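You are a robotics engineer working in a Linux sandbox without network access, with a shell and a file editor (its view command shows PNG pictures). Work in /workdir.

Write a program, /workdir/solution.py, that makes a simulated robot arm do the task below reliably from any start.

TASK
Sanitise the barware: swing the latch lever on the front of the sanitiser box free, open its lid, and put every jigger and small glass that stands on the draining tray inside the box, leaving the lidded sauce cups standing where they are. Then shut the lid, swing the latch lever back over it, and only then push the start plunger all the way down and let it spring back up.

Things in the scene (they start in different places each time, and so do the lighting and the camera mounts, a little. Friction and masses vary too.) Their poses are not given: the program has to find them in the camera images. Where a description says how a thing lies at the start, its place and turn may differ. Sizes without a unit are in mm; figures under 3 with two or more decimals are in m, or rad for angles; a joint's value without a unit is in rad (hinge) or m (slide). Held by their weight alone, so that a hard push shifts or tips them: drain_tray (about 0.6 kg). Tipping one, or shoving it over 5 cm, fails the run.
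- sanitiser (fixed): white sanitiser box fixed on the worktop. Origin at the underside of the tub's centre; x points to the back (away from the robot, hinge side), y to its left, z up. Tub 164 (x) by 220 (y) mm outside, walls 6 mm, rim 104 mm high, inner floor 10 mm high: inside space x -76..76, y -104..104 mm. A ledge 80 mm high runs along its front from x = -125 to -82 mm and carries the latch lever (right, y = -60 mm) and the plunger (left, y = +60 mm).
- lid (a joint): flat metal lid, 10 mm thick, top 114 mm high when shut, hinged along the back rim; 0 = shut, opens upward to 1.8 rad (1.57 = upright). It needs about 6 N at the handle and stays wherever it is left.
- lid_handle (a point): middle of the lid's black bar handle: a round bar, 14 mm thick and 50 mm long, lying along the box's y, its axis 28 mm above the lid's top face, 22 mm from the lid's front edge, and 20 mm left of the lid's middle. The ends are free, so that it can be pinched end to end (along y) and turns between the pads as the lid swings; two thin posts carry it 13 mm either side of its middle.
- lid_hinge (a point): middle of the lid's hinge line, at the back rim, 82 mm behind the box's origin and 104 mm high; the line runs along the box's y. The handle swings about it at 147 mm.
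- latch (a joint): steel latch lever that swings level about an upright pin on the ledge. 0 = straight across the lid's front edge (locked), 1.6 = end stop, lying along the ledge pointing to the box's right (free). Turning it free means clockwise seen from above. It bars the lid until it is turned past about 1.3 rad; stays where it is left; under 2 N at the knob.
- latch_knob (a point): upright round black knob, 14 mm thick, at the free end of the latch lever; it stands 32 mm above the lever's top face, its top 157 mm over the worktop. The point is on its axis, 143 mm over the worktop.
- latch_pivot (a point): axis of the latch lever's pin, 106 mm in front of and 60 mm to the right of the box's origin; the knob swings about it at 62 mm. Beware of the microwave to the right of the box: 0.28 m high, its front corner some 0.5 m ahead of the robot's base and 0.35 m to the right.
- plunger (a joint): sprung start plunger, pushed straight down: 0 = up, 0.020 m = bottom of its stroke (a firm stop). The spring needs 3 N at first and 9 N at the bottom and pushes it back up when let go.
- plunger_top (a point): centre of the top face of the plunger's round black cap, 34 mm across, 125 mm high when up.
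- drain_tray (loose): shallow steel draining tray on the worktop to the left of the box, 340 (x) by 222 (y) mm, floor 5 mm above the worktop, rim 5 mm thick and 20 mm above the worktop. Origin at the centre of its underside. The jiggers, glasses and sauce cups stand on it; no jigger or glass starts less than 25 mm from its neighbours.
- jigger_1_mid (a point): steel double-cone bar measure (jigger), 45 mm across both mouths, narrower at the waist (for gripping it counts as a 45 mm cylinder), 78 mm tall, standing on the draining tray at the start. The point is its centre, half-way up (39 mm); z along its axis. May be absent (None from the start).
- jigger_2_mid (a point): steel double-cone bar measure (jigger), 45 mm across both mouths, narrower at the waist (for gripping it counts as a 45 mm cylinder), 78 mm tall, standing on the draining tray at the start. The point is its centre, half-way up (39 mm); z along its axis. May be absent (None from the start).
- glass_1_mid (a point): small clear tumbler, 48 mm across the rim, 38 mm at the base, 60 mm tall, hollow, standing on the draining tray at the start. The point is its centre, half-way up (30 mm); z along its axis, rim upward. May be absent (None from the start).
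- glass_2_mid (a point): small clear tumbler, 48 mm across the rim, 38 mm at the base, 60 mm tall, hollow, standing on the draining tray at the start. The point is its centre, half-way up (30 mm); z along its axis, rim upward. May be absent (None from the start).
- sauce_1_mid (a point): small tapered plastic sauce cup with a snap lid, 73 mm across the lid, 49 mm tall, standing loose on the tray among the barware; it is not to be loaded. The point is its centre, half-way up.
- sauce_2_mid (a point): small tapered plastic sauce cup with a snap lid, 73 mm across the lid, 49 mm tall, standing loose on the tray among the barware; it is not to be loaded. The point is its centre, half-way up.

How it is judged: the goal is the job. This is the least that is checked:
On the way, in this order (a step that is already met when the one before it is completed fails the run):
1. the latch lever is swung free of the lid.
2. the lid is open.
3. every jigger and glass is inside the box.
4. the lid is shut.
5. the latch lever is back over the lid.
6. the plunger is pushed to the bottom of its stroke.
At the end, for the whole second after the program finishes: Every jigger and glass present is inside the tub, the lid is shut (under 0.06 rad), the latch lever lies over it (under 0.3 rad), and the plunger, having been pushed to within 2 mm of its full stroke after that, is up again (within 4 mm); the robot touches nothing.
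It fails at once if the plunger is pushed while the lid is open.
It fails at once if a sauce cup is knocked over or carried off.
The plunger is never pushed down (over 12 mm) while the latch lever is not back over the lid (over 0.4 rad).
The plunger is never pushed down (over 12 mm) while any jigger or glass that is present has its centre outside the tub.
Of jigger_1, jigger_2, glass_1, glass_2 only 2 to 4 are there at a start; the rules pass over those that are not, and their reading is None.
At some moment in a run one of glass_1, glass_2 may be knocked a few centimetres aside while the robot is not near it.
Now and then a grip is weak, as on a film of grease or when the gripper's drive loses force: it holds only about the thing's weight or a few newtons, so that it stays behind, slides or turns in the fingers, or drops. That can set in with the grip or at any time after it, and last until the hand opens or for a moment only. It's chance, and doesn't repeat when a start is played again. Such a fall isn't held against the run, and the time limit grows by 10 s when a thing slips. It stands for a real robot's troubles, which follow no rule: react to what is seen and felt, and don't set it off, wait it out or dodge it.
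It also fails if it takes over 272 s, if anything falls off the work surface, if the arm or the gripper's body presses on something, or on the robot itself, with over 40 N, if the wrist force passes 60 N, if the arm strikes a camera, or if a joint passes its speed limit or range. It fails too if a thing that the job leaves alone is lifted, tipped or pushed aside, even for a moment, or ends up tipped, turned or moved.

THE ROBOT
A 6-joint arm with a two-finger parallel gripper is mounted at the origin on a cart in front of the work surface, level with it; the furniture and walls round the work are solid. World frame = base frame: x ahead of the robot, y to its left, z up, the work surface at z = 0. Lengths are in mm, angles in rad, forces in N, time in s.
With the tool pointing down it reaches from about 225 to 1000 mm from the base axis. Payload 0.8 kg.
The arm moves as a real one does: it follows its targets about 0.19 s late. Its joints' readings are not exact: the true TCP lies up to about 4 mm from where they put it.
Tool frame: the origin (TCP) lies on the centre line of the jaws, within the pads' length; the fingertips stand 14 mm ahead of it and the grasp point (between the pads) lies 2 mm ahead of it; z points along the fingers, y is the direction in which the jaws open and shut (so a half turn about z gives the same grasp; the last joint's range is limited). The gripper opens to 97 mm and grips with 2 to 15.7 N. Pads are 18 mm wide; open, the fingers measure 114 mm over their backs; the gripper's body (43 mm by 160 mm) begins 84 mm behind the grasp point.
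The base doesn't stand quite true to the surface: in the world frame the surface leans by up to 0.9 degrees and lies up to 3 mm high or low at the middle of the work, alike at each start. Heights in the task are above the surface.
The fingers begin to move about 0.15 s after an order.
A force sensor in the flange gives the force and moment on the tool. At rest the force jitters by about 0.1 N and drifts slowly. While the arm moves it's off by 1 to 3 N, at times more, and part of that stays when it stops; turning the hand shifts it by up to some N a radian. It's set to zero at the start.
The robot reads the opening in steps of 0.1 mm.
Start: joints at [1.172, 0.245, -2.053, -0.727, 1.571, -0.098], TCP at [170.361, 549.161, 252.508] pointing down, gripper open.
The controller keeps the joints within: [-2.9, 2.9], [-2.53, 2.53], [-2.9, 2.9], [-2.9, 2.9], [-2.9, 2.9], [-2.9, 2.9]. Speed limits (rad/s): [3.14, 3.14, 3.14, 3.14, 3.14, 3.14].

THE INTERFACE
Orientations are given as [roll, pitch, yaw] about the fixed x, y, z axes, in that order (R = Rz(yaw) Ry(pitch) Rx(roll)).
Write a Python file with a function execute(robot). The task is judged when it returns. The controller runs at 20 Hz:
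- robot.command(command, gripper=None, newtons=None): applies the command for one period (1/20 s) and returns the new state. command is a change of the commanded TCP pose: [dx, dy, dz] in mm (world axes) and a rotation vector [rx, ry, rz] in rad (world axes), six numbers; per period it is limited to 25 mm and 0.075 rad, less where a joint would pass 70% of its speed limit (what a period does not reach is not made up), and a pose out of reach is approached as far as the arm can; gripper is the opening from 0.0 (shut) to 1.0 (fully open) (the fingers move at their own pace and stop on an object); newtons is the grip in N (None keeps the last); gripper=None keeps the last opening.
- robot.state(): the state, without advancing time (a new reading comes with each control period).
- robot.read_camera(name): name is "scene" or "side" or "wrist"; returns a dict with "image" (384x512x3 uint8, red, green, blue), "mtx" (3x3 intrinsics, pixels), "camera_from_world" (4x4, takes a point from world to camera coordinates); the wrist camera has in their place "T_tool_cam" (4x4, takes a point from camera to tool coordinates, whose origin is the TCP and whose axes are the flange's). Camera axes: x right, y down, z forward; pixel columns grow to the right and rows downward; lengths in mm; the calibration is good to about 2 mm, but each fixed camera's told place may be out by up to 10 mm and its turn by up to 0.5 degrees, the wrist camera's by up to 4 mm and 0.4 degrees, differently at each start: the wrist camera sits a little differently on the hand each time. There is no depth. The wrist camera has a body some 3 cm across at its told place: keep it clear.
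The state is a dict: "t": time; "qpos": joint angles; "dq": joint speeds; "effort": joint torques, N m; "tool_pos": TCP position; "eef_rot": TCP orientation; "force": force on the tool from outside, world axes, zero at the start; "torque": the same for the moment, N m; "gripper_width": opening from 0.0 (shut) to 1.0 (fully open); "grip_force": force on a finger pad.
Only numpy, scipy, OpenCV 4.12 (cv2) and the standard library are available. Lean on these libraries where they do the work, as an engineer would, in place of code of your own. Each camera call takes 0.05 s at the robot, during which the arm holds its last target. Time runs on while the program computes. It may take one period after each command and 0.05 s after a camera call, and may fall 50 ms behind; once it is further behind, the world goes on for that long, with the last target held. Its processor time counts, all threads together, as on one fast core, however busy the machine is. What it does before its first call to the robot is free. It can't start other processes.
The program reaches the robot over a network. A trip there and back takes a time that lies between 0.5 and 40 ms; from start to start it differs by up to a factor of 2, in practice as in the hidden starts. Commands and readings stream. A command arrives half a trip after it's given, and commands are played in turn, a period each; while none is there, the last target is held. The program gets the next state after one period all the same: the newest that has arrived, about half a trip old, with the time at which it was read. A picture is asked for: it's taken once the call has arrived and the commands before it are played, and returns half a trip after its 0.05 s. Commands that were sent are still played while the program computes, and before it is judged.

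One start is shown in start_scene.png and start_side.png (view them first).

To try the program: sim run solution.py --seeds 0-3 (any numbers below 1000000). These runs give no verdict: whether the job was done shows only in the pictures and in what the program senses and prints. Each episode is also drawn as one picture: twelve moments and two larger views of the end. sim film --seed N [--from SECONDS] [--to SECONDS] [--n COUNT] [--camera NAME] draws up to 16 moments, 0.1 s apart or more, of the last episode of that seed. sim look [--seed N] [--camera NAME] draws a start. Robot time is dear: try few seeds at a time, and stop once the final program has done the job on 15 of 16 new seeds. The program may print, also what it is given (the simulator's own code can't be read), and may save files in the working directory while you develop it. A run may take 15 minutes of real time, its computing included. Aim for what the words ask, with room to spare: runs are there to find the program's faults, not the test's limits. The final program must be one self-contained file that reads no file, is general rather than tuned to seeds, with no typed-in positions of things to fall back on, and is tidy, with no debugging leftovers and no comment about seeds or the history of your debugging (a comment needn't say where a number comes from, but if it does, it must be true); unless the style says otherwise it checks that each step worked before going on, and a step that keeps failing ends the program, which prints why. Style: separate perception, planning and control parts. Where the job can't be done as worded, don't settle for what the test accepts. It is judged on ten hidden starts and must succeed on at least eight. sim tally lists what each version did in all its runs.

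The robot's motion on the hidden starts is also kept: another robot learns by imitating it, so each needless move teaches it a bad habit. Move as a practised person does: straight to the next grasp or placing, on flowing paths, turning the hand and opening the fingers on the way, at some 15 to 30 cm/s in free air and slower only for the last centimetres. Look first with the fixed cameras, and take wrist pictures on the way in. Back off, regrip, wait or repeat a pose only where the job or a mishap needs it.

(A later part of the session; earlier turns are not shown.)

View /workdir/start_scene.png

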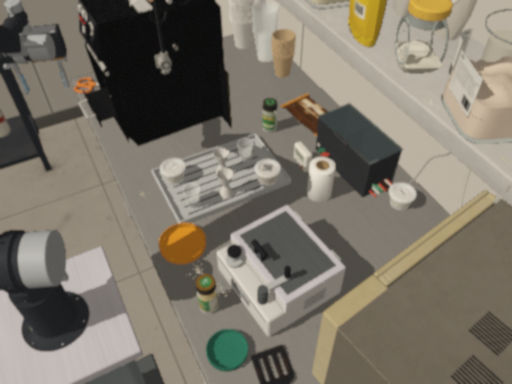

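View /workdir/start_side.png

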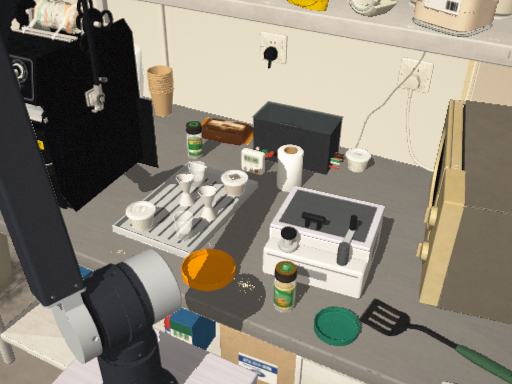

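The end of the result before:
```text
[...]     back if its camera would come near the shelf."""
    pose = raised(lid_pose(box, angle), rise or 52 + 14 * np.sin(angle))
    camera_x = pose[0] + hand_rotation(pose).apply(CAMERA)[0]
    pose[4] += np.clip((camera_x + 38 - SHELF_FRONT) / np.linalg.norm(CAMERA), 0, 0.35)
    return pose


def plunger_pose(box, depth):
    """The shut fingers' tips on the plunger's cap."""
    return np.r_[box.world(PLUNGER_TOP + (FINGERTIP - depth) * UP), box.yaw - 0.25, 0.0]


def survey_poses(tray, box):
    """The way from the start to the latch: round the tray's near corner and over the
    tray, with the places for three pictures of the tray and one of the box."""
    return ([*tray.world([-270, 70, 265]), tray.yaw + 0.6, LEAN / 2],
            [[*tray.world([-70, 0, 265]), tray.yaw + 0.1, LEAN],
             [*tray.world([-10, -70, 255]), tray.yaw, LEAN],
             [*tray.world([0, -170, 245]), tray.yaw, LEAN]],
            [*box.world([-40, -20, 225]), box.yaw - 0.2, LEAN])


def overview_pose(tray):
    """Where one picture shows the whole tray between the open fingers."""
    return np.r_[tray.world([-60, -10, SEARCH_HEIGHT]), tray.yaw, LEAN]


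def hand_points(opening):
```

```bash
cd /workdir; cat src/a_model.py src/c_plan.py; cat dev/fake.py
```

```bash
cd /workdir; cat src/d_ctrl.py src/e_job.py
```

```text
"""Load the barware into the sanitiser, lock it and start it.

The file has five parts: models of the things and of the hand, perception,
planning, control, and the job that ties them together.  Units: mm, rad, N, s.
"""
import itertools
from collections import deque
from contextlib import contextmanager
from dataclasses import dataclass, field
from functools import cached_property

import cv2
import numpy as np
from scipy.optimize import least_squares
from scipy.spatial.transform import Rotation


class StepFailed(Exception):
    """A step of the job cannot be completed; the message says why."""


# =============================================================================
# Models
# =============================================================================

UP = np.array([0.0, 0.0, 1.0])


def heading(yaw):
    """Level unit vector(s) at the given yaw."""
    return np.stack([np.cos(yaw), np.sin(yaw), np.zeros_like(yaw, float)], -1)


def unit(vectors):
    return vectors / np.linalg.norm(vectors, axis=-1, keepdims=True)


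def circle(axis, radius, count):
    """Points on a circle about an axis through the origin."""
    across = np.linalg.svd(axis[None])[2][1:]
    return radius * heading(np.linspace(0, 2 * np.pi, count, endpoint=False))[:, :2] @ across


def corners(xs, ys, zs):
    return np.array(list(itertools.product(xs, ys, zs)), float)


@dataclass
class Frame:
    """A level frame standing on the worktop."""
    origin: np.ndarray
    yaw: float

    @property
    def axes(self):
        return np.array([heading(self.yaw), heading(self.yaw + np.pi / 2), UP])

    def world(self, points):
        return np.asarray(points, float) @ self.axes + self.origin

    def local(self, points):
        return (np.asarray(points, float) - self.origin) @ self.axes.T


@dataclass(frozen=True)
class Kind:
    """A sort of vessel, as two cones joined at the waist."""
    name: str
    rim_radius: float
    waist_radius: float
    foot_radius: float
    height: float
    ring_radius: float              # of the bright line that its rim shows from above


JIGGER = Kind("jigger", 22.5, 9.5, 22.5, 78.0, 21.5)
GLASS = Kind("glass", 24.0, 21.5, 19.0, 60.0, 22.9)
SAUCE = Kind("sauce cup", 36.5, 36.5, 36.5, 49.0, 33.6)


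@dataclass(eq=False)
class Vessel:
    kind: Kind
    centre: np.ndarray
    axis: np.ndarray                # unit vector from the foot to the rim
    score: float = 1.0              # how clearly it was seen

    @property
    def upright(self):
        return self.axis[2] > 0.999

    @property
    def bottom(self):
        """Height of its lowest point."""
        return self.centre[2] - resting_height(self.kind, self.axis)

    def distance(self, points):
        """From points to the cylinder that holds the vessel; negative inside it."""
        along = (points - self.centre) @ self.axis
        across = np.linalg.norm(points - self.centre - along[..., None] * self.axis, axis=-1)
        return np.maximum(across - self.kind.rim_radius, abs(along) - self.kind.height / 2)

    def overlaps(self, other):
        return other.distance(self.centre) < (18 if self.upright else 4)


def resting_height(kind, axis):
    """Height of a vessel's centre over the floor on which it rests."""
    steep = np.minimum(abs(axis[..., 2]), 1)
    return steep * kind.height / 2 + np.sqrt(1 - steep ** 2) * (kind.rim_radius + kind.foot_radius) / 2


# The sanitiser, in its own frame.
LID_HALF = (82.0, 110.0)
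PANEL_HALF = (68.0, 96.0)           # dark panel within the lid's white border
LID_TOP = 114.0
LID_CORNERS = corners((-82, 82), (-110, 110), (104, LID_TOP))
TUB_HALF = (76.0, 104.0)
TUB_FLOOR = 10.0
HINGE = np.array([82.0, 0.0, 104.0])
HANDLE = np.array([-60.0, 20.0, 142.0])
HANDLE_LENGTH = 50.0
BAR_RADIUS = 7.0                    # of the handle and of the latch knob
LATCH_PIVOT = np.array([-106.0, -60.0, 0.0])
LATCH_ARM = 62.0
KNOB_TOP = 157.0
PLUNGER_TOP = np.array([-106.0, 60.0, 125.0])
PLUNGER_RADIUS = 17.0
PLUNGER_STROKE = 20.0

# The tray, in its own frame.
TRAY_HALF = (170.0, 111.0)
TRAY_FLOOR = 5.0
TRAY_RIM = 20.0
TRAY_WALL = 5.0
GROOVES_Y = 28.0 * np.arange(-3, 4)
GROOVE_HALF = (135.0, 2.5)

# The hand, in the tool frame.
FULL_OPENING = 97.0
FINGER_THICKNESS = 8.5
FINGER_HALF_WIDTH = 9.0
FINGERTIP = 14.0
PALM = -82.0
CAMERA = np.array([67.0, 12.0, -139.0])
PAD_SEEN = ((-8.3, 8.3), (48.5, 51.3), (-38.1, 10.7))   # blue part of an open pad


def on_lid(points, angle):
    """Where points of the shut lid (box frame) lie when it is open by `angle`."""
    return Rotation.from_euler("y", angle).apply(np.asarray(points) - HINGE) + HINGE


def knob_at(angle, height):
    """Point on the latch knob's axis (box frame) at a latch angle."""
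    return LATCH_PIVOT + LATCH_ARM * heading(-angle) + height * UP


# =============================================================================
# Planning
#
# A hand pose is (x, y, z, yaw, lean).  The hand leans away from its camera's
# side: the camera then looks straight down and keeps off the open lid.
# =============================================================================

LEAN = 0.28
LEFT_LIMIT, RIGHT_LIMIT = 425.0, -330.0     # the work space ends at these y, before the furniture
SHELF_FRONT, SHELF_UNDERSIDE = 760.0, 420.0  # and under a shelf, beyond this x
LATCH_FREE = 1.57
LATCH_LOCKED = 0.0
LID_OPEN = 1.65
LID_MARGIN = (10, 6, 0)                         # round its edges, as blended paths cut corners
GRIP_HEIGHT = {JIGGER: 60.0, GLASS: 46.0}       # of the TCP over a vessel's foot
CARRY_HEIGHT = 138.0                            # of a carried vessel's underside
HOVER_HEIGHT = 160.0                            # of the empty hand, between tub and tray
SEARCH_HEIGHT = 305.0                           # of the hand, clear of the open lid
WRIST_RANGE = 2.5                               # of the hand's yaw from the arm's direction
SLOTS = [(21, -48), (21, 48), (-42, -48), (-42, 48)]    # in the tub, back row first


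def hand_rotation(poses):
    poses = np.asarray(poses)
    return Rotation.from_euler("xyz", np.stack([np.full_like(poses[..., 3], np.pi),
                                                -poses[..., 4], poses[..., 3]], -1))


def at_height(pose, z):
    return np.r_[pose[:2], z, pose[3:]]


def raised(pose, rise):
    return at_height(pose, pose[2] + rise)


def latch_pose(box, angle):
    """Holding the knob.  The hand turns with the lever, which brings its narrow side
    to the microwave."""
    return np.r_[box.world(knob_at(angle, 149.0)), box.yaw - 0.25 - 0.65 * angle, LEAN]


def lid_pose(box, angle):
    """Pinching the handle end to end."""
    return np.r_[box.world(on_lid(HANDLE, angle)), box.yaw, LEAN]


def over_handle(box, angle, rise=None):
    """Above the handle, by default clear of the lid's edge too.  The hand leans further
    back if its camera would come near the shelf."""
    pose = raised(lid_pose(box, angle), rise or 52 + 14 * np.sin(angle))
    camera_x = pose[0] + hand_rotation(pose).apply(CAMERA)[0]
    pose[4] += np.clip((camera_x + 38 - SHELF_FRONT) / np.linalg.norm(CAMERA), 0, 0.35)
    return pose


def plunger_pose(box, depth):
    """The shut fingers' tips on the plunger's cap."""
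    return np.r_[box.world(PLUNGER_TOP + (FINGERTIP - depth) * UP), box.yaw - 0.25, 0.0]


def survey_poses(tray, box):
    """The way from the start to the latch: round the tray's near corner and over the
    tray, with the places for three pictures of the tray and one of the box."""
    return ([*tray.world([-270, 70, 265]), tray.yaw + 0.6, LEAN / 2],
            [[*tray.world([-70, 0, 265]), tray.yaw + 0.1, LEAN],
             [*tray.world([-10, -70, 255]), tray.yaw, LEAN],
             [*tray.world([0, -170, 245]), tray.yaw, LEAN]],
            [*box.world([-40, -20, 225]), box.yaw - 0.2, LEAN])


def overview_pose(tray):
    """Where one picture shows the whole tray between the open fingers."""
    return np.r_[tray.world([-60, -10, SEARCH_HEIGHT]), tray.yaw, LEAN]


def hand_points(opening):
    """Points on the fingers, and on the body, wrist and camera, in the tool frame."""
    across = np.outer([-1, 1], [opening / 2, opening / 2 + FINGER_THICKNESS]).ravel()
    fingers = corners((-FINGER_HALF_WIDTH, 0, FINGER_HALF_WIDTH), across, (FINGERTIP, -2, -18, -40))
    bulk = np.vstack([corners((-22, 22), np.linspace(-80, 80, 7), (PALM, PALM - 35, PALM - 70)),
                      circle(UP, 38, 8) - 200 * UP,
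                      CAMERA + corners(*[(-16, 16)] * 3)])
    return fingers, bulk


def cuboid_distance(points, low, high):
    outside = np.maximum(np.subtract(low, points), np.subtract(points, high))
    return np.linalg.norm(np.maximum(outside, 0), axis=-1) + np.minimum(outside.max(-1), 0)


@dataclass
class World:
    """What is known of the scene."""
    box: Frame
    tray: Frame
    latch: float
    lid: float = 0.0
    vessels: list = field(default_factory=list)

    def in_tub(self, point):
        return np.all(abs(self.box.local(point)[:2]) < TUB_HALF)

    def on_tray(self, point):
        return np.all(abs(self.tray.local(point)[:2]) < TRAY_HALF)

    def floor_at(self, point):
        if self.in_tub(point):
            return self.box.origin[2] + TUB_FLOOR
        if self.on_tray(point):
            return self.tray.origin[2] + TRAY_FLOOR
        return (self.box.origin[2] + self.tray.origin[2]) / 2

    def within_reach(self, point):
        """Whether a point lies on the open stretch of worktop round tray and sanitiser."""
        return abs(self.tray.local(point)[0] + 15) < TRAY_HALF[0] + 45 and RIGHT_LIMIT < point[1] < LEFT_LIMIT

    def could_rest(self, vessel, lost):
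        """A vessel that neither stands nor lies needs something to lean on."""
        if not 0.4 < abs(vessel.axis[2]) < 1:
            return True
        top = vessel.centre + np.sign(vessel.axis[2]) * vessel.axis * vessel.kind.height / 2
        return self.clearance(top + circle(vessel.axis, vessel.kind.rim_radius, 12), lost).min() < 10

    def to_load(self):
        return [v for v in self.vessels if v.kind is not SAUCE and not self.in_tub(v.centre)]

    def others(self, vessel):
        return [v for v in self.vessels if v is not vessel]

    def clearance(self, points, taken):
        """From points to the nearest thing other than the vessel that is being taken."""
        shape, points = points.shape[:-1], points.reshape(-1, 3)
        box, tray = self.box.local(points), self.tray.local(points)
        tub = np.maximum(cuboid_distance(box, (-125, -110, -10), (82, 110, 104)),
                         (TUB_HALF - abs(box[:, :2])).min(1))
        controls = cuboid_distance(box, (-123, -130, 0), (-89, 77, 130))
        lid = cuboid_distance(on_lid(box, -self.lid), LID_CORNERS[0] - LID_MARGIN, LID_CORNERS[-1] + LID_MARGIN)
        past_rim = (abs(tray[:, :2]) - TRAY_HALF).max(1)
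        rim = np.maximum(abs(past_rim + TRAY_WALL / 2) - TRAY_WALL / 2, tray[:, 2] - TRAY_RIM)
        vessels = [vessel.distance(points) for vessel in self.others(taken)]
        x, y, z = points.T
        furniture = [LEFT_LIMIT - y, y - RIGHT_LIMIT, np.maximum(SHELF_FRONT - x, SHELF_UNDERSIDE - z)]
        return np.min([tub, controls, lid, rim, *vessels, *furniture], 0).reshape(shape)

    def crowding(self, poses, opening, taken):
        """For each hand pose, by how many mm it falls short of a comfortable clearance."""
        turns = hand_rotation(poses).as_matrix().transpose(0, 2, 1)
        return sum(np.maximum(comfortable - self.clearance(points @ turns + poses[:, None, :3], taken).min(1), 0)
                   for points, comfortable in zip(hand_points(opening), (14, 20)))


@dataclass
class Grasp:
    pose: np.ndarray
    width: float                    # of the vessel between the pads

    @property
    def opening(self):
        return min(self.width + 20, FULL_OPENING)


def possible_grasps(vessel, world):
    """Round a standing vessel; across a fallen one, or from end to end."""
    kind, axis = vessel.kind, vessel.axis
    if abs(axis[2]) > 0.9:
        point = vessel.centre + axis * np.sign(axis[2]) * (GRIP_HEIGHT[kind] - kind.height / 2)
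        return [Grasp(np.r_[point + 2 * heading(yaw), yaw, LEAN], 2 * kind.rim_radius)
                for yaw in world.box.yaw + np.linspace(-1.8, 1.8, 37)]
    grasps = []
    for quarter, lean, shift in itertools.product(range(-3, 4), (LEAN, 0.05), (0, -12, 12)):
        point = vessel.centre + shift * axis
        point[2] = max(point[2] + 2, world.floor_at(point) + 23)
        pose = np.r_[point, np.arctan2(axis[1], axis[0]) + quarter * np.pi / 2, lean]
        if quarter % 2 == 0:
            grasps.append(Grasp(pose, 2 * kind.rim_radius))
        elif shift == 0 and abs(axis[2]) < 0.3:
            grasps.append(Grasp(pose, kind.height))
    return grasps


def plan_grasp(vessel, world, yaw_now, blocked_yaws):
    """The grasp that takes a vessel with room to spare and with little turning."""
    grasps = [grasp for grasp in possible_grasps(vessel, world)
              if abs(grasp.pose[3] - np.arctan2(grasp.pose[1], grasp.pose[0])) < WRIST_RANGE]
    poses = np.array([grasp.pose for grasp in grasps])
    openings = np.array([grasp.opening for grasp in grasps])
    crowding = np.zeros(len(grasps))
    for opening in set(openings):
        some = openings == opening
        crowding[some] = np.maximum(world.crowding(poses[some], opening, vessel),
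                                    world.crowding(poses[some] + [0, 0, 50, 0, 0], opening, vessel))
    yaws = poses[:, 3]
    cost = (crowding + 0.1 * crowding ** 2 + 3 * abs(yaws - world.box.yaw) + 4 * abs(yaws - yaw_now)
            + 0.6 * openings + 0.3 * np.linalg.norm(poses[:, :2] - vessel.centre[:2], axis=1)
            + 15 * (LEAN - poses[:, 4]) + 40 * sum(abs(yaws - yaw) < 0.4 for yaw in blocked_yaws))
    return grasps[cost.argmin()]


def plan_set_down(vessel, grasp, world, blocked):
    """The hand pose that sets a held vessel on a free part of the tub's floor, away
    from the `blocked` poses, and the vessel as it will then stand or lie."""
    kind, box = vessel.kind, world.box
    turn = Rotation.from_euler("z", box.yaw - grasp.pose[3])
    offset, axis = turn.apply([vessel.centre - grasp.pose[:3], vessel.axis])
    shell = np.vstack([offset + along * kind.height * axis + circle(axis, kind.rim_radius, 12)
                       for along in (-0.5, 0, 0.5)])
    places = corners(np.arange(-49, 36, 7), np.arange(-72, 73, 8), [TUB_FLOOR + grasp.pose[2] - vessel.bottom])
    poses = np.c_[box.world(places), np.tile([box.yaw, grasp.pose[4]], (len(places), 1))]
    cramped = np.maximum(9 - world.clearance(poses[:, None, :3] + shell, vessel).min(1), 0)
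    off_slot = np.min([np.linalg.norm(places[:, :2] - slot, axis=1) + 12 * rank
                       for rank, slot in enumerate(SLOTS)], 0)
    cost = 0.5 * cramped ** 2 + 0.02 * world.crowding(poses, grasp.opening - 4, vessel) ** 2 + 0.1 * off_slot
    for pose in blocked:
        cost += 50 * (np.linalg.norm(poses[:, :2] - pose[:2], axis=1) < 45)
    pose = poses[cost.argmin()]
    return pose, Vessel(kind, pose[:3] + offset, axis)


def search_poses(world, near):
    """Pairs of places from which to look down for a lost vessel: first where it was
    lost, then over the rest of the tray, the worktop and the tub."""
    between = (world.tray.origin + world.box.origin) / 2
    rest = [between - [120, 0, 0], world.tray.origin, between + [120, 0, 0], world.box.origin]
    for spot in [near, *sorted(rest, key=lambda spot: np.linalg.norm(spot - near))]:
        x, y = np.clip(spot[0] - 60, 340, 580), np.clip(spot[1], RIGHT_LIMIT + 150, LEFT_LIMIT - 170)
        yield [np.array([x, y + aside, SEARCH_HEIGHT, 0.0, LEAN]) for aside in (-45, 55)]


def plan_transit(start, goal, world, opening, taken):
    """Waypoints to the goal: straight if that is clear, else by the shortest clear bend."""
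    ends = np.array([start, goal])
    at_ends = world.crowding(ends, opening, taken)

    def length(*path):
        return np.linalg.norm(np.diff(path, axis=0)[:, :3], axis=1).sum()

    def crowding(*path):
        """The worst on the path, over what cannot be helped next to its ends."""
        poses = np.vstack([np.linspace(a, b, 6 + int(length(a, b) / 12)) for a, b in zip(path, path[1:])])
        nearness = np.maximum(1 - np.linalg.norm(poses[:, None, :3] - ends[:, :3], axis=2) / 50, 0)
        return (world.crowding(poses, opening, taken) - nearness @ at_ends).max()

    best, least = [goal], crowding(start, goal)
    forward = np.r_[-world.box.axes[0], 0, 0]
    vias = [raised(start + share * (goal - start) + aside * forward, rise)
            for share in (0.35, 0.65) for aside in (0, 40, 90) for rise in (0, 35, 70) if aside or rise]
    for via in sorted(vias, key=lambda via: length(start, via, goal)):
        if least < 2:
            break
        crowded = crowding(start, via, goal)
        if crowded < least - 1:
            best, least = [via, goal], crowded
    return best


exec(open('/workdir/dev/lib.py').read())
def log(*a):pass
calibrate_wrist_camera=lambda s:np.eye(4)
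class Fake:
    def __init__(s,p):s.c=p.copy();s.p=p.copy();s.q=deque([p.copy()]*2,2);s.w=72;s.stop=50;s.rec=[];s.tag=''
    def state(s):return dict(t=0,tool_pos=s.p[:3].copy(),eef_rot=[np.pi,-s.p[4],s.p[3]],force=np.zeros(3),gripper_width=s.w/97)
    def read_camera(s,n):return None
    def step(s):s.p=s.p+.4*(s.q[0]-s.p);s.q.append(s.c.copy());s.rec.append((s.tag,s.p.copy(),s.w))
    def command(s,c,g,n):
        R=(Rotation.from_rotvec(c[3:])*hand_rotation(s.c)).as_euler('xyz');s.c=np.r_[s.c[:3]+c[:3],R[2],-R[1]];s.w=max(s.w+np.clip(g*97-s.w,-7,7),min(s.stop,s.w));s.step()
        assert np.linalg.norm(c[:3])<25 and np.linalg.norm(c[3:])<.075
        return s.state()
Arm.look=lambda s:(s.robot.step(),s.robot.step());Arm.look_fixed=lambda s:None
Job.review=lambda s,v:[];Job.refine_box=lambda s:None;Job.read_angle=lambda s,m,o:(min(o,1.59),True)
rng=np.random.default_rng(int(sys.argv[1]));res={};M=LID_MARGIN;slow=[]
_pt=plan_transit
def plan_transit(*a):t=time.time();r=_pt(*a);slow.append((time.time()-t,len(r)));return r
for it in range(40):
    box=Frame(np.array([rng.uniform(515,625),rng.uniform(-170,-45),-5]),rng.uniform(-.22,.22));tray=Frame(np.array([521,230,1.]),0.);V=[]
    while len(V)<6:
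        V=[]
        for k in(SAUCE,SAUCE,JIGGER,GLASS,JIGGER,GLASS):
            for _ in range(50):
                c=tray.world([rng.uniform(-135,135),rng.uniform(-75,75),5+k.height/2])
                if all(np.linalg.norm((c-o.centre)[:2])>k.rim_radius+o.kind.rim_radius+25 for o in V):V.append(Vessel(k,c,UP));break
    r=Fake(lid_pose(box,0.));j=Job(r);w=j.world=World(box,tray,1.5,0.,V);r.tag='x';j.swing_lid(LID_OPEN);r.rec=[]
    def check(v,name):
        global LID_MARGIN
        LID_MARGIN=(0,0,0)
        for tag,p,wd in r.rec:
            f,b=hand_points(wd);R=hand_rotation(p);o={name+' fingers':R.apply(f)+p[:3],name+' bulk':R.apply(b)+p[:3]}
            if v and wd<47 :
                pts=p[:3]-GRIP_HEIGHT[v.kind]*UP+np.vstack([circle(UP,v.kind.foot_radius,16),circle(UP,v.kind.rim_radius,16)+v.kind.height*UP]);o['item']=pts
            for n,P in o.items():res.setdefault(n,{}).setdefault(it,[]).append((round(w.clearance(P,v).min(),1),tuple(box.local(p[:3]).round().astype(int)),round(p[3]-box.yaw,1)))
        LID_MARGIN=M;r.rec=[]
    while L:=w.to_load():
        v=min(L,key=lambda v:np.linalg.norm(v.centre-box.origin));r.stop=45;j.load(v);check(v,'load')
    class Stop(Exception):pass
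    def st(*a,**k):j.arm.move(lid_pose(box,w.lid),STEADY);j.arm.arrive(7);raise Stop
    j.drag=st
    try:j.swing_lid(0.)
    except Stop:check(None,'toLid')
for n,d in res.items():print(n,sorted(min(x) for x in d.values())[:4])
s=np.array(slow);print('transit time max',s[:,0].max(),'bent',np.mean(s[:,1]>1),'slow',np.mean(s[:,0]>.06))
```

```text
# =============================================================================
# Control
# =============================================================================

PERIOD = 0.05
FAST, STEADY, SLOW = 270.0, 160.0, 70.0     # mm/s
TURN_RATE = 1.3                             # rad/s
SMOOTHING = 5                               # periods over which corners are blended
YIELD_ABOVE = 7.0                           # N; a yielding hand gives way to more than this,
YIELD_GAIN = 0.055                          # by so many mm per N and period,
YIELD_MOST = 9.0                            # up to so many mm
PICTURE_AGE = 0.058                         # s from a picture to the state that follows it


class Arm:
    """Streams smooth hand paths to the robot, works the fingers and takes pictures.

    Moves advance `goal` along straight lines and return without stopping; the robot
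    is sent its moving average, so that one move flows into the next."""

    def __init__(self, robot):
        self.robot = robot
        self.state = robot.state()
        _, pitch, yaw = self.state["eef_rot"]
        self.goal = self.sent = np.r_[self.position, yaw, -pitch]
        self.recent = deque([self.goal] * SMOOTHING, SMOOTHING)
        self.opening, self.newtons = FULL_OPENING, None
        self.gripped_width = 0.0
        self.rest_force, self.given = None, np.zeros(5)
        self.tool_from_camera = calibrate_wrist_camera(robot.read_camera("wrist"))

    @property
    def position(self):
        return np.asarray(self.state["tool_pos"])

    @property
    def force(self):
        return np.asarray(self.state["force"])

    @property
    def width(self):
        return self.state["gripper_width"] * FULL_OPENING

    @property
    def load(self):
        """The force that has come on the hand since it began to yield."""
        return np.linalg.norm(self.force - self.rest_force)

    def feeler(self, newtons):
        """A test of whether the hand is pushed up by this much more than it is now."""
        rest = self.force[2]
        return lambda: self.force[2] - rest > newtons

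    @contextmanager
    def yielding(self):
        """While in this block, the hand gives way to what it touches."""
        self.rest_force = self.force
        try:
            yield
        finally:
            self.rest_force = None

    def tick(self):
        self.recent.append(self.goal)
        self.given *= 0.92
        if self.rest_force is not None and self.load > YIELD_ABOVE:
            self.given[:3] += YIELD_GAIN * (self.load - YIELD_ABOVE) * unit(self.force - self.rest_force)
            self.given = self.given.clip(-YIELD_MOST, YIELD_MOST)
        target = np.mean(self.recent, 0) + self.given
        turn = hand_rotation(target) * hand_rotation(self.sent).inv()
        self.state = self.robot.command(np.r_[(target - self.sent)[:3], turn.as_rotvec()],
                                        self.opening / FULL_OPENING, self.newtons)
        self.sent = target

    def move(self, path, speed, until=None):
        """Pass through one pose or several.  False if `until()` cut the move short."""
        path = np.vstack([self.goal, path])
        legs = np.diff(path, axis=0)
        times = np.r_[0, np.cumsum(np.maximum(np.linalg.norm(legs[:, :3], axis=1) / speed,
                                              np.linalg.norm(legs[:, 3:], axis=1) / TURN_RATE))]
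        for time in np.linspace(0, times[-1], int(np.ceil(times[-1] / PERIOD)) + 1)[1:]:
            self.goal = np.array([np.interp(time, times, column) for column in path.T])
            self.tick()
            if until and until():
                return False
        return True

    def arrive(self, within=3.0, until=None, axes=3):
        """Let the arm catch up with its goal (axes=2: only sideways).  False if `until()` came first."""
        for _ in range(14):
            if np.linalg.norm(self.position[:axes] - (self.goal + self.given)[:axes]) < within:
                break
            self.tick()
            if until and until():
                return False
        return True

    def halt(self):
        """Drop the rest of the path and stay where the arm is."""
        self.goal = np.r_[self.position, self.sent[3:]]
        while np.linalg.norm((self.goal - self.sent)[:3]) > 20:
            self.goal = (self.goal + self.sent) / 2
        self.recent.extend([self.goal] * SMOOTHING)
        self.given = np.zeros(5)

    def grip(self, newtons):
        """Shut the fingers until they stop."""
        self.opening, self.newtons = 0.0, newtons
        for count in range(30):
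            before = self.width
            self.tick()
            if count >= 5 and abs(self.width - before) < 0.35:
                break
        self.gripped_width = self.width

    def release(self, opening):
        self.opening = opening
        for _ in range(20):
            self.tick()
            if self.width > opening - 7:
                break

    def look(self):
        """A wrist picture, posed for the moment it was taken, the fingers blanked out."""
        before = self.robot.state()
        shot = self.robot.read_camera("wrist")
        after = self.state = self.robot.state()
        share = PICTURE_AGE / max(after["t"] - before["t"], PERIOD)
        first, last = Rotation.from_euler("xyz", [before["eef_rot"], after["eef_rot"]])
        tool = np.eye(4)
        tool[:3, :3] = (Rotation.from_rotvec(share * (first * last.inv()).as_rotvec()) * last).as_matrix()
        tool[:3, 3] = self.position + share * (before["tool_pos"] - self.position)
        view = View(shot["image"], shot["mtx"], np.linalg.inv(tool @ self.tool_from_camera))
        inner = self.width / 2 - 1.5
        for part in (corners((-11, 11), (inner, inner + 12), (PALM, FINGERTIP)),
                     corners((-22, 20), (inner, inner + 55), (PALM, PALM + 8))):
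            for side in (-1, 1):
                view.hide(part * [1, side, 1] @ tool[:3, :3].T + tool[:3, 3])
        return view

    def look_fixed(self):
        shots = [self.robot.read_camera(name) for name in ("scene", "side")]
        self.state = self.robot.state()
        return [View(shot["image"], shot["mtx"], shot["camera_from_world"]) for shot in shots]


# =============================================================================
# The job
# =============================================================================

TRIES = 5
KNOB_OPENING = 38.0
HANDLE_OPENING = 72.0
CLEAR_RIM = {GLASS: 0.6, JIGGER: 0.8}       # least score at which one picture shows a new vessel
BAR_SEEN = 0.35             # least score at which the knob or the handle counts as seen


class Job:
    def __init__(self, robot):
        self.arm = Arm(robot)
        self.start_views = self.arm.look_fixed()
        self.world = None
        self.tray_views = []
        self.unconfirmed = set()    # vessels that only one picture has shown
        self.tried_leads = []       # where earlier searches reported a lost vessel

    def run(self):
        self.survey()
        self.swing_latch(LATCH_FREE)
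        self.swing_lid(LID_OPEN)
        if self.take_stock(self.tray_views):
            self.review(self.tray_views[-1])
        else:
            self.look_over_tray()
        while waiting := self.world.to_load():
            self.load(min(waiting, key=lambda v: np.linalg.norm(v.centre - self.world.box.origin)))
        self.swing_lid(0.0)
        self.swing_latch(LATCH_LOCKED)
        self.push_plunger()
        loaded = ", ".join(vessel.kind.name for vessel in self.world.vessels if vessel.kind is not SAUCE)
        print(f"Done: loaded {loaded}; lid at {self.world.lid:.2f} rad, latch at {self.world.latch:.2f} rad, "
              "plunger pushed and back up.")

    # --- Finding things ------------------------------------------------------

    def survey(self):
        """Spot box and tray with the fixed cameras, then look closer on the way to the latch."""
        arm = self.arm
        box, box_score = spot_box(self.start_views)
        tray, tray_score = spot_tray(self.start_views)
        if box_score < 0.35 or tray_score < 0.15:
            raise StepFailed("the fixed cameras do not show the sanitiser and the tray")
        corner, over_tray, over_box = survey_poses(tray, box)
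        arm.move(corner, FAST)
        for pose in over_tray:
            arm.move(pose, 210)
            self.tray_views.append(arm.look())
        tray = slide_frame(self.tray_views[1:2], TRAY_EDGES, tray, 75)
        tray, tray_fit = fit_frame(self.tray_views, TRAY_EDGES, tray)
        arm.move(over_box, 230)
        for _ in range(2):
            views = [arm.look()]
            fitted, box_fit = fit_frame(views, LID_EDGES, slide_frame(views, LID_EDGES, box, 40))
            latch, latch_score = measure_latch(views, fitted)
            log("tray", tray_score, tray, tray_fit, "box", box_score, fitted, box_fit, "latch", latch, latch_score)
            if tray_fit > 0.25 and box_fit > 0.4 and latch_score > BAR_SEEN:
                self.world = World(fitted, tray, latch)
                return
            arm.arrive()                # a still picture is sharper
        raise StepFailed("the wrist camera does not confirm the tray, the sanitiser and its latch")

    def take_stock(self, views):
        """List what stands on the tray; False if the pictures leave any doubt.  The sauce
        cups come first, for the rings on their lids look like the rims of glasses."""
        tray = self.world.tray
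        cups = find_on_tray(views, tray, [SAUCE], 0.48)[:2]
        candidates = find_on_tray(views, tray, [JIGGER, GLASS], 0.42, cups)
        barware = [vessel for vessel in candidates if vessel.score > 0.58][:4]
        self.world.vessels = cups + barware
        log("stock", *cups, *candidates)
        return sum(cup.score > 0.68 for cup in cups) == 2 and 2 <= len(barware) == len(candidates[:4])

    def look_over_tray(self):
        """Take stock from a still picture, when those taken in passing were too blurred."""
        arm, world = self.arm, self.world
        arm.opening = FULL_OPENING
        arm.move(overview_pose(world.tray), FAST)
        arm.arrive(6.0)
        self.take_stock([arm.look()])
        if sum(vessel.kind is SAUCE for vessel in world.vessels) < 2 or not world.to_load():
            raise StepFailed("the things on the tray cannot be made out")

    def review(self, view):
        """Bring the barware's places up to date from a wrist picture, following any that
        has been knocked aside.  Returns the vessels that the picture does not show."""
        world = self.world
        unseen = [vessel for vessel in world.to_load() if not track(view, vessel, world.floor_at)]
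        known = [vessel for vessel in world.vessels if vessel not in unseen]
        for new in find_on_tray([view], world.tray, [JIGGER, GLASS], CLEAR_RIM[GLASS], known):
            if new.score < CLEAR_RIM[new.kind] or any(new.overlaps(v) and v.kind is not new.kind for v in unseen):
                continue
            log("new", new)
            moved = {v: np.linalg.norm(v.centre - new.centre) for v in unseen if v.kind is new.kind}
            stray = min(moved, key=moved.get, default=None)
            if sum(v.kind is new.kind for v in world.vessels) < 2 and (stray is None or moved[stray] > 120):
                log("ADDED")
                world.vessels.append(new)
                self.unconfirmed.add(new)
            elif stray:
                print(f"A {stray.kind.name} has moved by {moved[stray]:.0f} mm.")
                stray.centre, stray.axis = new.centre, new.axis
                unseen.remove(stray)
        return unseen

    def search(self, vessel, near):
        """Find a vessel that has dropped or is no longer where it was."""
        arm, world = self.arm, self.world
        arm.opening = FULL_OPENING
        arm.move(at_height(arm.goal, SEARCH_HEIGHT), FAST)
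        print(f"Searching for a {vessel.kind.name}.")
        leads, kinds = [], [vessel.kind]
        for pair, enough in zip(search_poses(world, near), (0.41, 0.39, 0.37, 0.35, 0.3)):
            views = []
            for pose in pair:
                arm.move(pose, FAST)
                arm.arrive(6.0)
                views.append(arm.look())
            changes = Changes(self.start_views, arm.look_fixed(), world.box, world.lid)
            log(dump(views, changes, world, vessel, near))
            leads += find_lost(vessel, kinds, near, views, changes, world, self.tried_leads)
            best = max(leads, key=lambda lead: lead.score, default=None)
            log("search", near, *sorted(leads, key=lambda v: -v.score)[:3])
            if best and best.score > enough:
                vessel.kind, vessel.centre, vessel.axis = best.kind, best.centre, best.axis
                self.tried_leads.append(best.centre)
                return
            kinds = [JIGGER, GLASS]     # after a fall, one may have been taken for the other
        raise StepFailed(f"a {vessel.kind.name} is lost and cannot be found")

    def refine_box(self):
        """Refit the shut lid from close by, where the camera's errors count least."""
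        box, fit = fit_frame([self.arm.look()], LID_EDGES, self.world.box)
        if fit > 0.4 and np.linalg.norm(box.origin - self.world.box.origin) < 7:
            self.world.box = box

    # --- Latch and lid -------------------------------------------------------

    def drag(self, pose_at, angles, thickness, newtons, speed, press_home=False):
        """Grip a hinged part, draw it through the angles, if asked press it down on its
        seat, and let go.  Returns whether it followed to the end, and the hand's last angle."""
        arm = self.arm
        arc = np.array([pose_at(self.world.box, angle) for angle in angles])
        opening = arm.opening

        def trouble():
            return abs(arm.width - thickness) > 4 or arm.load > 36

        def seated():
            return arm.force[2] - arm.rest_force[2] > 14 and arm.position[2] < arc[-1, 2] + 6

        arm.move(arc[0], STEADY)
        arm.arrive(7.0)
        with arm.yielding():
            arm.grip(newtons)
            done = (not trouble() and arm.move(arc[:2], SLOW, trouble)
                    and arm.move(arc[2:-2], speed, trouble) and arm.move(arc[-2:], SLOW, trouble))
            if done and press_home:
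                arm.move(raised(arc[-1], -28), 22, lambda: seated() or trouble())
                done = seated()
            elif done:
                done = arm.arrive(4.0, trouble)
            log("drag", done, arm.width, arm.load, arm.position - arc[-1][:3])
            if press_home or not done:
                arm.halt()
            reached = angles[np.linalg.norm(arc[:, :3] - arm.position, axis=1).argmin()]
            arm.release(opening)
        return done, reached

    def read_angle(self, measure, otherwise):
        """A hinged part's angle from a wrist picture, and whether the part was seen."""
        angle, score = measure([self.arm.look()], self.world.box)
        log(measure.__name__, angle, score)
        return (angle, True) if score > BAR_SEEN else (otherwise, False)

    def swing_latch(self, target):
        arm, world = self.arm, self.world
        for attempt in range(TRIES):
            arm.opening = KNOB_OPENING
            arm.move(raised(latch_pose(world.box, world.latch), 45), FAST)
            if attempt:
                arm.arrive()
                world.latch, _ = self.read_angle(measure_latch, world.latch)
                arm.move(raised(latch_pose(world.box, world.latch), 45), FAST)
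            arm.move(raised(latch_pose(world.box, world.latch), 8), 120)
            if world.latch < 0.5:
                self.refine_box()
            done, reached = self.drag(latch_pose, np.linspace(world.latch, target, 20), 2 * BAR_RADIUS, 10.0, 110)
            world.latch, seen = self.read_angle(measure_latch, reached)
            arm.move(raised(arm.goal, 45), FAST)
            if (seen or done) and abs(world.latch - target) < 0.17:
                return
            print(f"The latch stopped short, at {world.latch:.2f} rad.")
            if attempt and target == LATCH_LOCKED and 1.05 < world.latch < 1.35:
                self.swing_lid(0.0)         # the lever keeps meeting the lid's edge
        raise StepFailed(f"the latch stays at {world.latch:.2f} rad instead of {target:.2f}")

    def swing_lid(self, target):
        arm, world = self.arm, self.world
        shutting = target == 0
        for attempt in range(TRIES):
            arm.opening = HANDLE_OPENING
            above = over_handle(world.box, world.lid)
            if world.lid > 1 and not attempt:
                arm.move(above - np.r_[90 * world.box.axes[0] + 10 * UP, 0, 0], FAST)   # over the lid's edge
            arm.move(above, FAST)
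            if attempt:
                arm.arrive()
                world.lid, _ = self.read_angle(measure_lid, world.lid)
                arm.move(over_handle(world.box, world.lid), FAST)
            arm.move(over_handle(world.box, world.lid, 14), STEADY)
            if world.lid == 0:
                self.refine_box()
            done, reached = self.drag(lid_pose, np.linspace(world.lid, target, 30), HANDLE_LENGTH, 15.5, 140,
                                      press_home=shutting)
            world.lid, seen = self.read_angle(measure_lid, reached)
            arm.move([over_handle(world.box, reached, 14), over_handle(world.box, reached)], FAST)
            if (done and world.lid < 0.05) if shutting else ((seen or done) and world.lid > target - 0.18):
                return
            print(f"The lid stopped short, at {world.lid:.2f} rad.")
        raise StepFailed(f"the lid stays at {world.lid:.2f} rad instead of {target:.2f}")

    # --- Loading -------------------------------------------------------------

    def load(self, vessel):
        """Get one vessel into the tub, finding it again if it slips or is not where it was."""
        arm = self.arm
        blocked_yaws = []
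        for _ in range(TRIES + 2):
            grasp = self.approach(vessel, blocked_yaws)
            if grasp is None and vessel in self.unconfirmed:
                self.world.vessels.remove(vessel)
                return
            self.unconfirmed.discard(vessel)
            if grasp is None:
                self.search(vessel, vessel.centre)
            elif not self.reach(vessel, grasp):
                print(f"The fingers met something beside the {vessel.kind.name}.")
                blocked_yaws.append(grasp.pose[3])
                self.back_off(grasp)
            elif not self.take_hold(grasp):
                self.back_off(grasp)
                self.search(vessel, vessel.centre)
            elif not arm.move(raised(grasp.pose, CARRY_HEIGHT - 8 - vessel.bottom), FAST, self.dropped):
                print(f"The {vessel.kind.name} slipped as it was lifted.")
                self.back_off(grasp)
            elif not self.put_in_tub(vessel, grasp):
                print(f"The {vessel.kind.name} dropped on the way.")
                carried = (arm.position - vessel.centre) * [1, 1, 0]
                if np.linalg.norm(carried) < 15:
                    self.back_off(grasp)
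                else:
                    self.search(vessel, arm.position - carried * min(60 / np.linalg.norm(carried), 1))
            if self.world.in_tub(vessel.centre):
                return
        raise StepFailed(f"a {vessel.kind.name} cannot be loaded")

    def approach(self, vessel, blocked_yaws):
        """Come down towards a vessel, looking on the way.  Returns the grasp for it, or
        None if it is not there."""
        arm, world = self.arm, self.world
        seen = False
        for height, speed in ((HOVER_HEIGHT, FAST), (120.0, STEADY), (120.0, STEADY)):
            grasp = plan_grasp(vessel, world, arm.goal[3], blocked_yaws)
            if not vessel.upright or not world.on_tray(vessel.centre):
                height = max(height, 145.0)         # it may lie close by the sanitiser
            arm.opening = grasp.opening
            arm.move(plan_transit(arm.goal, at_height(grasp.pose, height), world, grasp.opening, vessel), speed)
            expected = vessel.centre
            seen = vessel not in self.review(arm.look())
            if seen and height < HOVER_HEIGHT and np.linalg.norm(vessel.centre - expected) < 12:
                break
            if height < HOVER_HEIGHT and not seen:
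                arm.arrive(6.0)
        log("approach", seen, vessel)
        return plan_grasp(vessel, world, arm.goal[3], blocked_yaws) if seen else None

    def reach(self, vessel, grasp):
        """Lower the open fingers round a vessel.  False if they meet something."""
        arm = self.arm
        arm.opening = grasp.opening
        if abs(grasp.pose[3] - arm.goal[3]) > 0.25:
            arm.move(at_height(grasp.pose, arm.goal[2]), STEADY)
        arm.move(at_height(grasp.pose, arm.goal[2] - 20), STEADY)
        arm.arrive(7.0, axes=2)
        bumped = arm.feeler(7.0)
        fast, slow = (STEADY, 100) if vessel.upright else (100, 50)
        if (arm.move(raised(grasp.pose, 15), fast, bumped) and arm.move(grasp.pose, slow, bumped)
                and arm.arrive(8.0, bumped)):
            return True
        log("BUMPED", arm.position, grasp.pose)
        arm.halt()
        return False

    def take_hold(self, grasp):
        """Shut the fingers.  False if nothing of the vessel's size is between them."""
        self.arm.grip(14.0)
        log("held", self.arm.width, grasp.pose)
        return 14 < self.arm.width < grasp.width + 8

    def dropped(self):
        return self.arm.width < self.arm.gripped_width - 13

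    def back_off(self, grasp):
        self.arm.release(grasp.opening)
        self.arm.move(at_height(self.arm.goal, HOVER_HEIGHT), STEADY)

    def put_in_tub(self, vessel, grasp):
        """Carry the held vessel over and lower it until it touches.  False if it drops."""
        arm, world = self.arm, self.world
        blocked = []
        for _ in range(TRIES):
            down, placed = plan_set_down(vessel, grasp, world, blocked)
            above = raised(down, CARRY_HEIGHT - TUB_FLOOR)
            if not (arm.move(plan_transit(arm.goal, above, world, arm.width, vessel), FAST, self.dropped)
                    and arm.move(raised(down, 90), STEADY, self.dropped)):
                log("DROPPED")
                return False
            self.lower(down)
            log("placed", world.box.local(down[:3]), arm.position - down[:3], arm.width)
            if self.dropped():
                return False
            if arm.position[2] < down[2] + 33:      # any higher, and it rests on another vessel
                arm.release(min(grasp.width + 16, FULL_OPENING))
                arm.move(at_height(arm.goal, HOVER_HEIGHT), FAST)
                vessel.centre, vessel.axis = placed.centre, placed.axis
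                return True
            blocked.append(down)
            arm.move(above, STEADY)
        raise StepFailed(f"there is no room for a {vessel.kind.name} in the tub")

    def lower(self, down):
        """Lower the held vessel until it touches, with care if others may have rolled."""
        arm = self.arm
        touching = arm.feeler(4.5)
        speed = STEADY if all(vessel.upright for vessel in self.world.vessels) else SLOW

        def over():
            return touching() or self.dropped()

        if not (arm.move(raised(down, 18), speed, over) and arm.move(down, 45, over) and arm.arrive(3.0, over)):
            arm.halt()

    # --- Starting ------------------------------------------------------------

    def push_plunger(self):
        """Press until the firm stop is felt, then ride the spring back up."""
        arm, box = self.arm, self.world.box

        def depth():
            return plunger_pose(box, 0)[2] - arm.position[2]

        arm.opening = 0.0
        arm.move(plunger_pose(box, -48), FAST)
        arm.move(plunger_pose(box, -12), STEADY)
        touching, bottomed = arm.feeler(2.0), arm.feeler(14.0)
        for _ in range(TRIES):
            if arm.move(plunger_pose(box, PLUNGER_STROKE - 7), 50, bottomed):
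                arm.move(plunger_pose(box, PLUNGER_STROKE + 12), 9, bottomed)
            bottom = depth()
            pushed = bottomed() and bottom > PLUNGER_STROKE - 8
            arm.halt()
            arm.move(plunger_pose(box, -45), 90, lambda: not touching())
            followed = bottom - depth() > 0.4 * PLUNGER_STROKE
            log("plunger", pushed, bottom, depth())
            if pushed:
                break
        arm.move(plunger_pose(box, -45), STEADY)
        arm.arrive(4.0)
        if not pushed:
            raise StepFailed("the plunger does not go down to its stop")
        if not followed:
            raise StepFailed("the plunger did not spring back up")


def execute(robot):
    cv2.setNumThreads(1)
    try:
        Job(robot).run()
    except StepFailed as failure:
        print(f"Stopped: {failure}.")
```

```bash
cd /workdir; cat dev/lib.py | head -20; sed -e 's/^def plan_transit(\*a):t=time.time();r=_pt(\*a);/def plan_transit(*a):t=time.time();r=_pt(*a);T.append((it,box.local(a[0][:3]).round(),[(box.local(x[:3]).round(),round(x[3]-box.yaw,2)) for x in r],box.origin.round()));/' -e 's/^_pt=plan_transit/_pt=plan_transit;T=[]/' dev/fake.py > /tmp/f.py; cat >> /tmp/f.py <<E

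d=res['load fingers'];bad=min(d,key=lambda k:min(d[k]));print(bad,[t for t in T if t[0]==bad][:3]);print(d[bad][:30])
E
python3 /tmp/f.py 3
```

```text
import pickle,glob,sys,time
exec(''.join(open(f).read() for f in sorted(glob.glob('/workdir/src/*.py'))))
np.set_printoptions(precision=2,suppress=True,linewidth=200,legacy='1.25')
cv2.setNumThreads(1)
def log(*a):print(*a)
def load(k):
    lg,vs=pickle.load(open(f'/workdir/data/r{k}.pkl','rb'));o=[]
    for d in vs:v=View.__new__(View);v.__dict__.update(d);o.append(v)
    for v in o:
        if v.grey.ndim==1:m=np.unpackbits(v.grey).reshape(384,512)>0;v.grey=np.log(cv2.cvtColor(v.image.astype('f4'),cv2.COLOR_RGB2GRAY)+40);v.grey[m]=np.nan
    return lg,o
def mont(ims,n=4,f='/workdir/pics/a.png'):
    ims=list(ims);ims+=[0*ims[0]]*(-len(ims)%n);cv2.imwrite(f,np.vstack([np.hstack(ims[i:i+n]) for i in range(0,len(ims),n)]))
def pic(v,i=''):
    im=v.image[...,::-1].copy();im[np.isnan(v.grey),2]=140;cv2.putText(im,f'{i} {v.t:.1f}',(5,20),0,.6,(0,255,255),2);return im
load fingers [(-4.8, (77, 84, 217), 0.0), (10.1, (-42, -48, 113), 0.0), (10.1, (-42, -48, 113), 0.0), (10.1, (-42, -48, 113), -0.0)]
load bulk [(5.2, (131, 20, 271), -0.0), (5.2, (131, 20, 271), 0.0), (6.6, (131, 20, 270), -0.0), (6.6, (131, 20, 271), 0.0)]
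item [(5.6, (175, 353, 71), 0.0), (6.1, (106, 423, 71), -0.0), (6.2, (-35, -48, 59), -0.0), (6.2, (-35, 48, 59), -0.0)]
toLid fingers [(10.9, (123, 20, 258), -0.0), (11.2, (123, 20, 257), 0.0), (11.4, (123, 20, 257), -0.0), (11.5, (-42, 48, 125), 0.0)]
toLid bulk [(-1.7, (123, 20, 252), -0.0), (-0.7, (123, 20, 251), 0.0), (-0.5, (123, 20, 251), -0.0), (-0.5, (123, 20, 251), 0.0)]
transit time max 0.04721522331237793 bent 0.12916666666666668 slow 0.0
12 [(12, array([131.,  20., 309.]), [(array([ 57.,  98., 328.]), 0.11), (array([ 35., 241., 165.]), 0.3)], array([540., -77.,  -5.])), (12, array([ 35., 241., 165.]), [(array([ 35., 241., 125.]), 0.3)], array([540., -77.,  -5.])), (12, array([ 35., 241., 195.]), [(array([ 21., -48., 198.]), 0.0)], array([540., -77.,  -5.]))]
[(22.9, (131, 20, 258), 0.0), (26.8, (131, 20, 268), 0.0), (27.7, (130, 21, 278), 0.0), (28.7, (129, 23, 288), 0.0), (27.9, (125, 26, 296), 0.0), (27.7, (121, 31, 303), 0.0), (27.6, (114, 38, 308), 0.0), (28.8, (107, 46, 312), 0.0), (31.6, (99, 54, 315), 0.0), (34.5, (90, 63, 318), 0.1), (36.8, (82, 72, 320), 0.1), (38.8, (75, 81, 321), 0.1), (39.2, (68, 90, 320), 0.1), (37.3, (63, 99, 316), 0.1), (32.6, (59, 108, 310), 0.1), (26.5, (57, 116, 303), 0.1), (20.3, (54, 125, 295), 0.1), (15.7, (52, 134, 286), 0.2), (15.2, (51, 142, 277), 0.2), (16.4, (49, 151, 267), 0.2), (20.6, (48, 160, 258), 0.2), (27.1, (46, 168, 248), 0.2), (34.7, (45, 177, 238), 0.2), (42.8, (44, 185, 228), 0.2), (51.2, (42, 194, 219), 0.2), (59.7, (41, 203, 209), 0.2), (68.3, (39, 211, 199), 0.3), (73.5, (39, 216, 193), 0.3), (76.7, (38, 220, 190), 0.3), (79.0, (37, 224, 184), 0.3)]
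```

```bash
cd /workdir; sed -i '$d' /tmp/f.py; cat >> /tmp/f.py <<E
d=res['load fingers'];bad=min(d,key=lambda k:min(d[k]));[print(t) for t in T if t[0]==bad];i=d[bad].index(min(d[bad]));print(i,d[bad][i-20:i+12])
E
python3 /tmp/f.py 3
```

```text
load fingers [(-4.8, (77, 84, 217), 0.0), (10.1, (-42, -48, 113), 0.0), (10.1, (-42, -48, 113), 0.0), (10.1, (-42, -48, 113), -0.0)]
load bulk [(5.2, (131, 20, 271), -0.0), (5.2, (131, 20, 271), 0.0), (6.6, (131, 20, 270), -0.0), (6.6, (131, 20, 271), 0.0)]
item [(5.6, (175, 353, 71), 0.0), (6.1, (106, 423, 71), -0.0), (6.2, (-35, -48, 59), -0.0), (6.2, (-35, 48, 59), -0.0)]
toLid fingers [(10.9, (123, 20, 258), -0.0), (11.2, (123, 20, 257), 0.0), (11.4, (123, 20, 257), -0.0), (11.5, (-42, 48, 125), 0.0)]
toLid bulk [(-1.7, (123, 20, 252), -0.0), (-0.7, (123, 20, 251), 0.0), (-0.5, (123, 20, 251), -0.0), (-0.5, (123, 20, 251), 0.0)]
transit time max 0.049933433532714844 bent 0.12916666666666668 slow 0.0
(12, array([131.,  20., 309.]), [(array([ 57.,  98., 328.]), 0.11), (array([ 35., 241., 165.]), 0.3)], array([540., -77.,  -5.]))
(12, array([ 35., 241., 165.]), [(array([ 35., 241., 125.]), 0.3)], array([540., -77.,  -5.]))
(12, array([ 35., 241., 195.]), [(array([ 21., -48., 198.]), 0.0)], array([540., -77.,  -5.]))
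(12, array([ 21., -48., 165.]), [(array([ 96., 130., 235.]), 0.0), (array([137., 226., 165.]), 0.0)], array([540., -77.,  -5.]))
(12, array([137., 226., 165.]), [(array([137., 226., 125.]), 0.0)], array([540., -77.,  -5.]))
(12, array([137., 226., 181.]), [(array([ 56., 164., 252.]), 0.0), (array([ 21.,  48., 184.]), 0.0)], array([540., -77.,  -5.]))
(12, array([ 21.,  48., 165.]), [(array([-120.,  257.,  165.]), 0.0)], array([540., -77.,  -5.]))
(12, array([-120.,  257.,  165.]), [(array([-120.,  257.,  125.]), 0.0)], array([540., -77.,  -5.]))
(12, array([-120.,  257.,  181.]), [(array([-35., -48., 184.]), 0.0)], array([540., -77.,  -5.]))
(12, array([-35., -48., 165.]), [(array([-43., 282., 165.]), 0.0)], array([540., -77.,  -5.]))
(12, array([-43., 282., 165.]), [(array([-43., 282., 125.]), 0.0)], array([540., -77.,  -5.]))
(12, array([-43., 282., 195.]), [(array([-42.,  48., 198.]), 0.0)], array([540., -77.,  -5.]))
139 [(17.0, (21, -48, 78), 0.0), (17.0, (21, -48, 84), 0.0), (17.0, (21, -48, 93), 0.0), (17.0, (21, -48, 103), 0.0), (11.6, (21, -48, 113), 0.0), (13.5, (21, -48, 125), 0.0), (15.4, (21, -47, 135), 0.0), (25.5, (22, -45, 145), 0.0), (34.5, (24, -41, 154), 0.0), (42.4, (27, -34, 162), 0.0), (40.2, (30, -26, 169), 0.0), (36.3, (34, -16, 174), 0.0), (32.1, (39, -6, 180), 0.0), (27.6, (43, 5, 185), 0.0), (23.0, (48, 16, 189), 0.0), (18.4, (53, 27, 194), 0.0), (13.7, (57, 38, 199), 0.0), (9.0, (62, 50, 203), 0.0), (4.3, (67, 61, 208), 0.0), (-0.5, (72, 73, 212), 0.0), (-4.8, (77, 84, 217), 0.0), (-4.8, (81, 95, 221), 0.0), (-4.8, (86, 107, 224), 0.0), (-4.0, (91, 118, 225), 0.0), (-4.1, (96, 129, 224), 0.0), (-3.9, (100, 139, 221), 0.0), (-2.8, (104, 150, 216), 0.0), (7.5, (109, 160, 211), 0.0), (17.8, (113, 170, 204), 0.0), (28.1, (117, 180, 197), 0.0), (38.9, (122, 191, 190), -0.0), (45.4, (124, 197, 186), -0.0)]
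```

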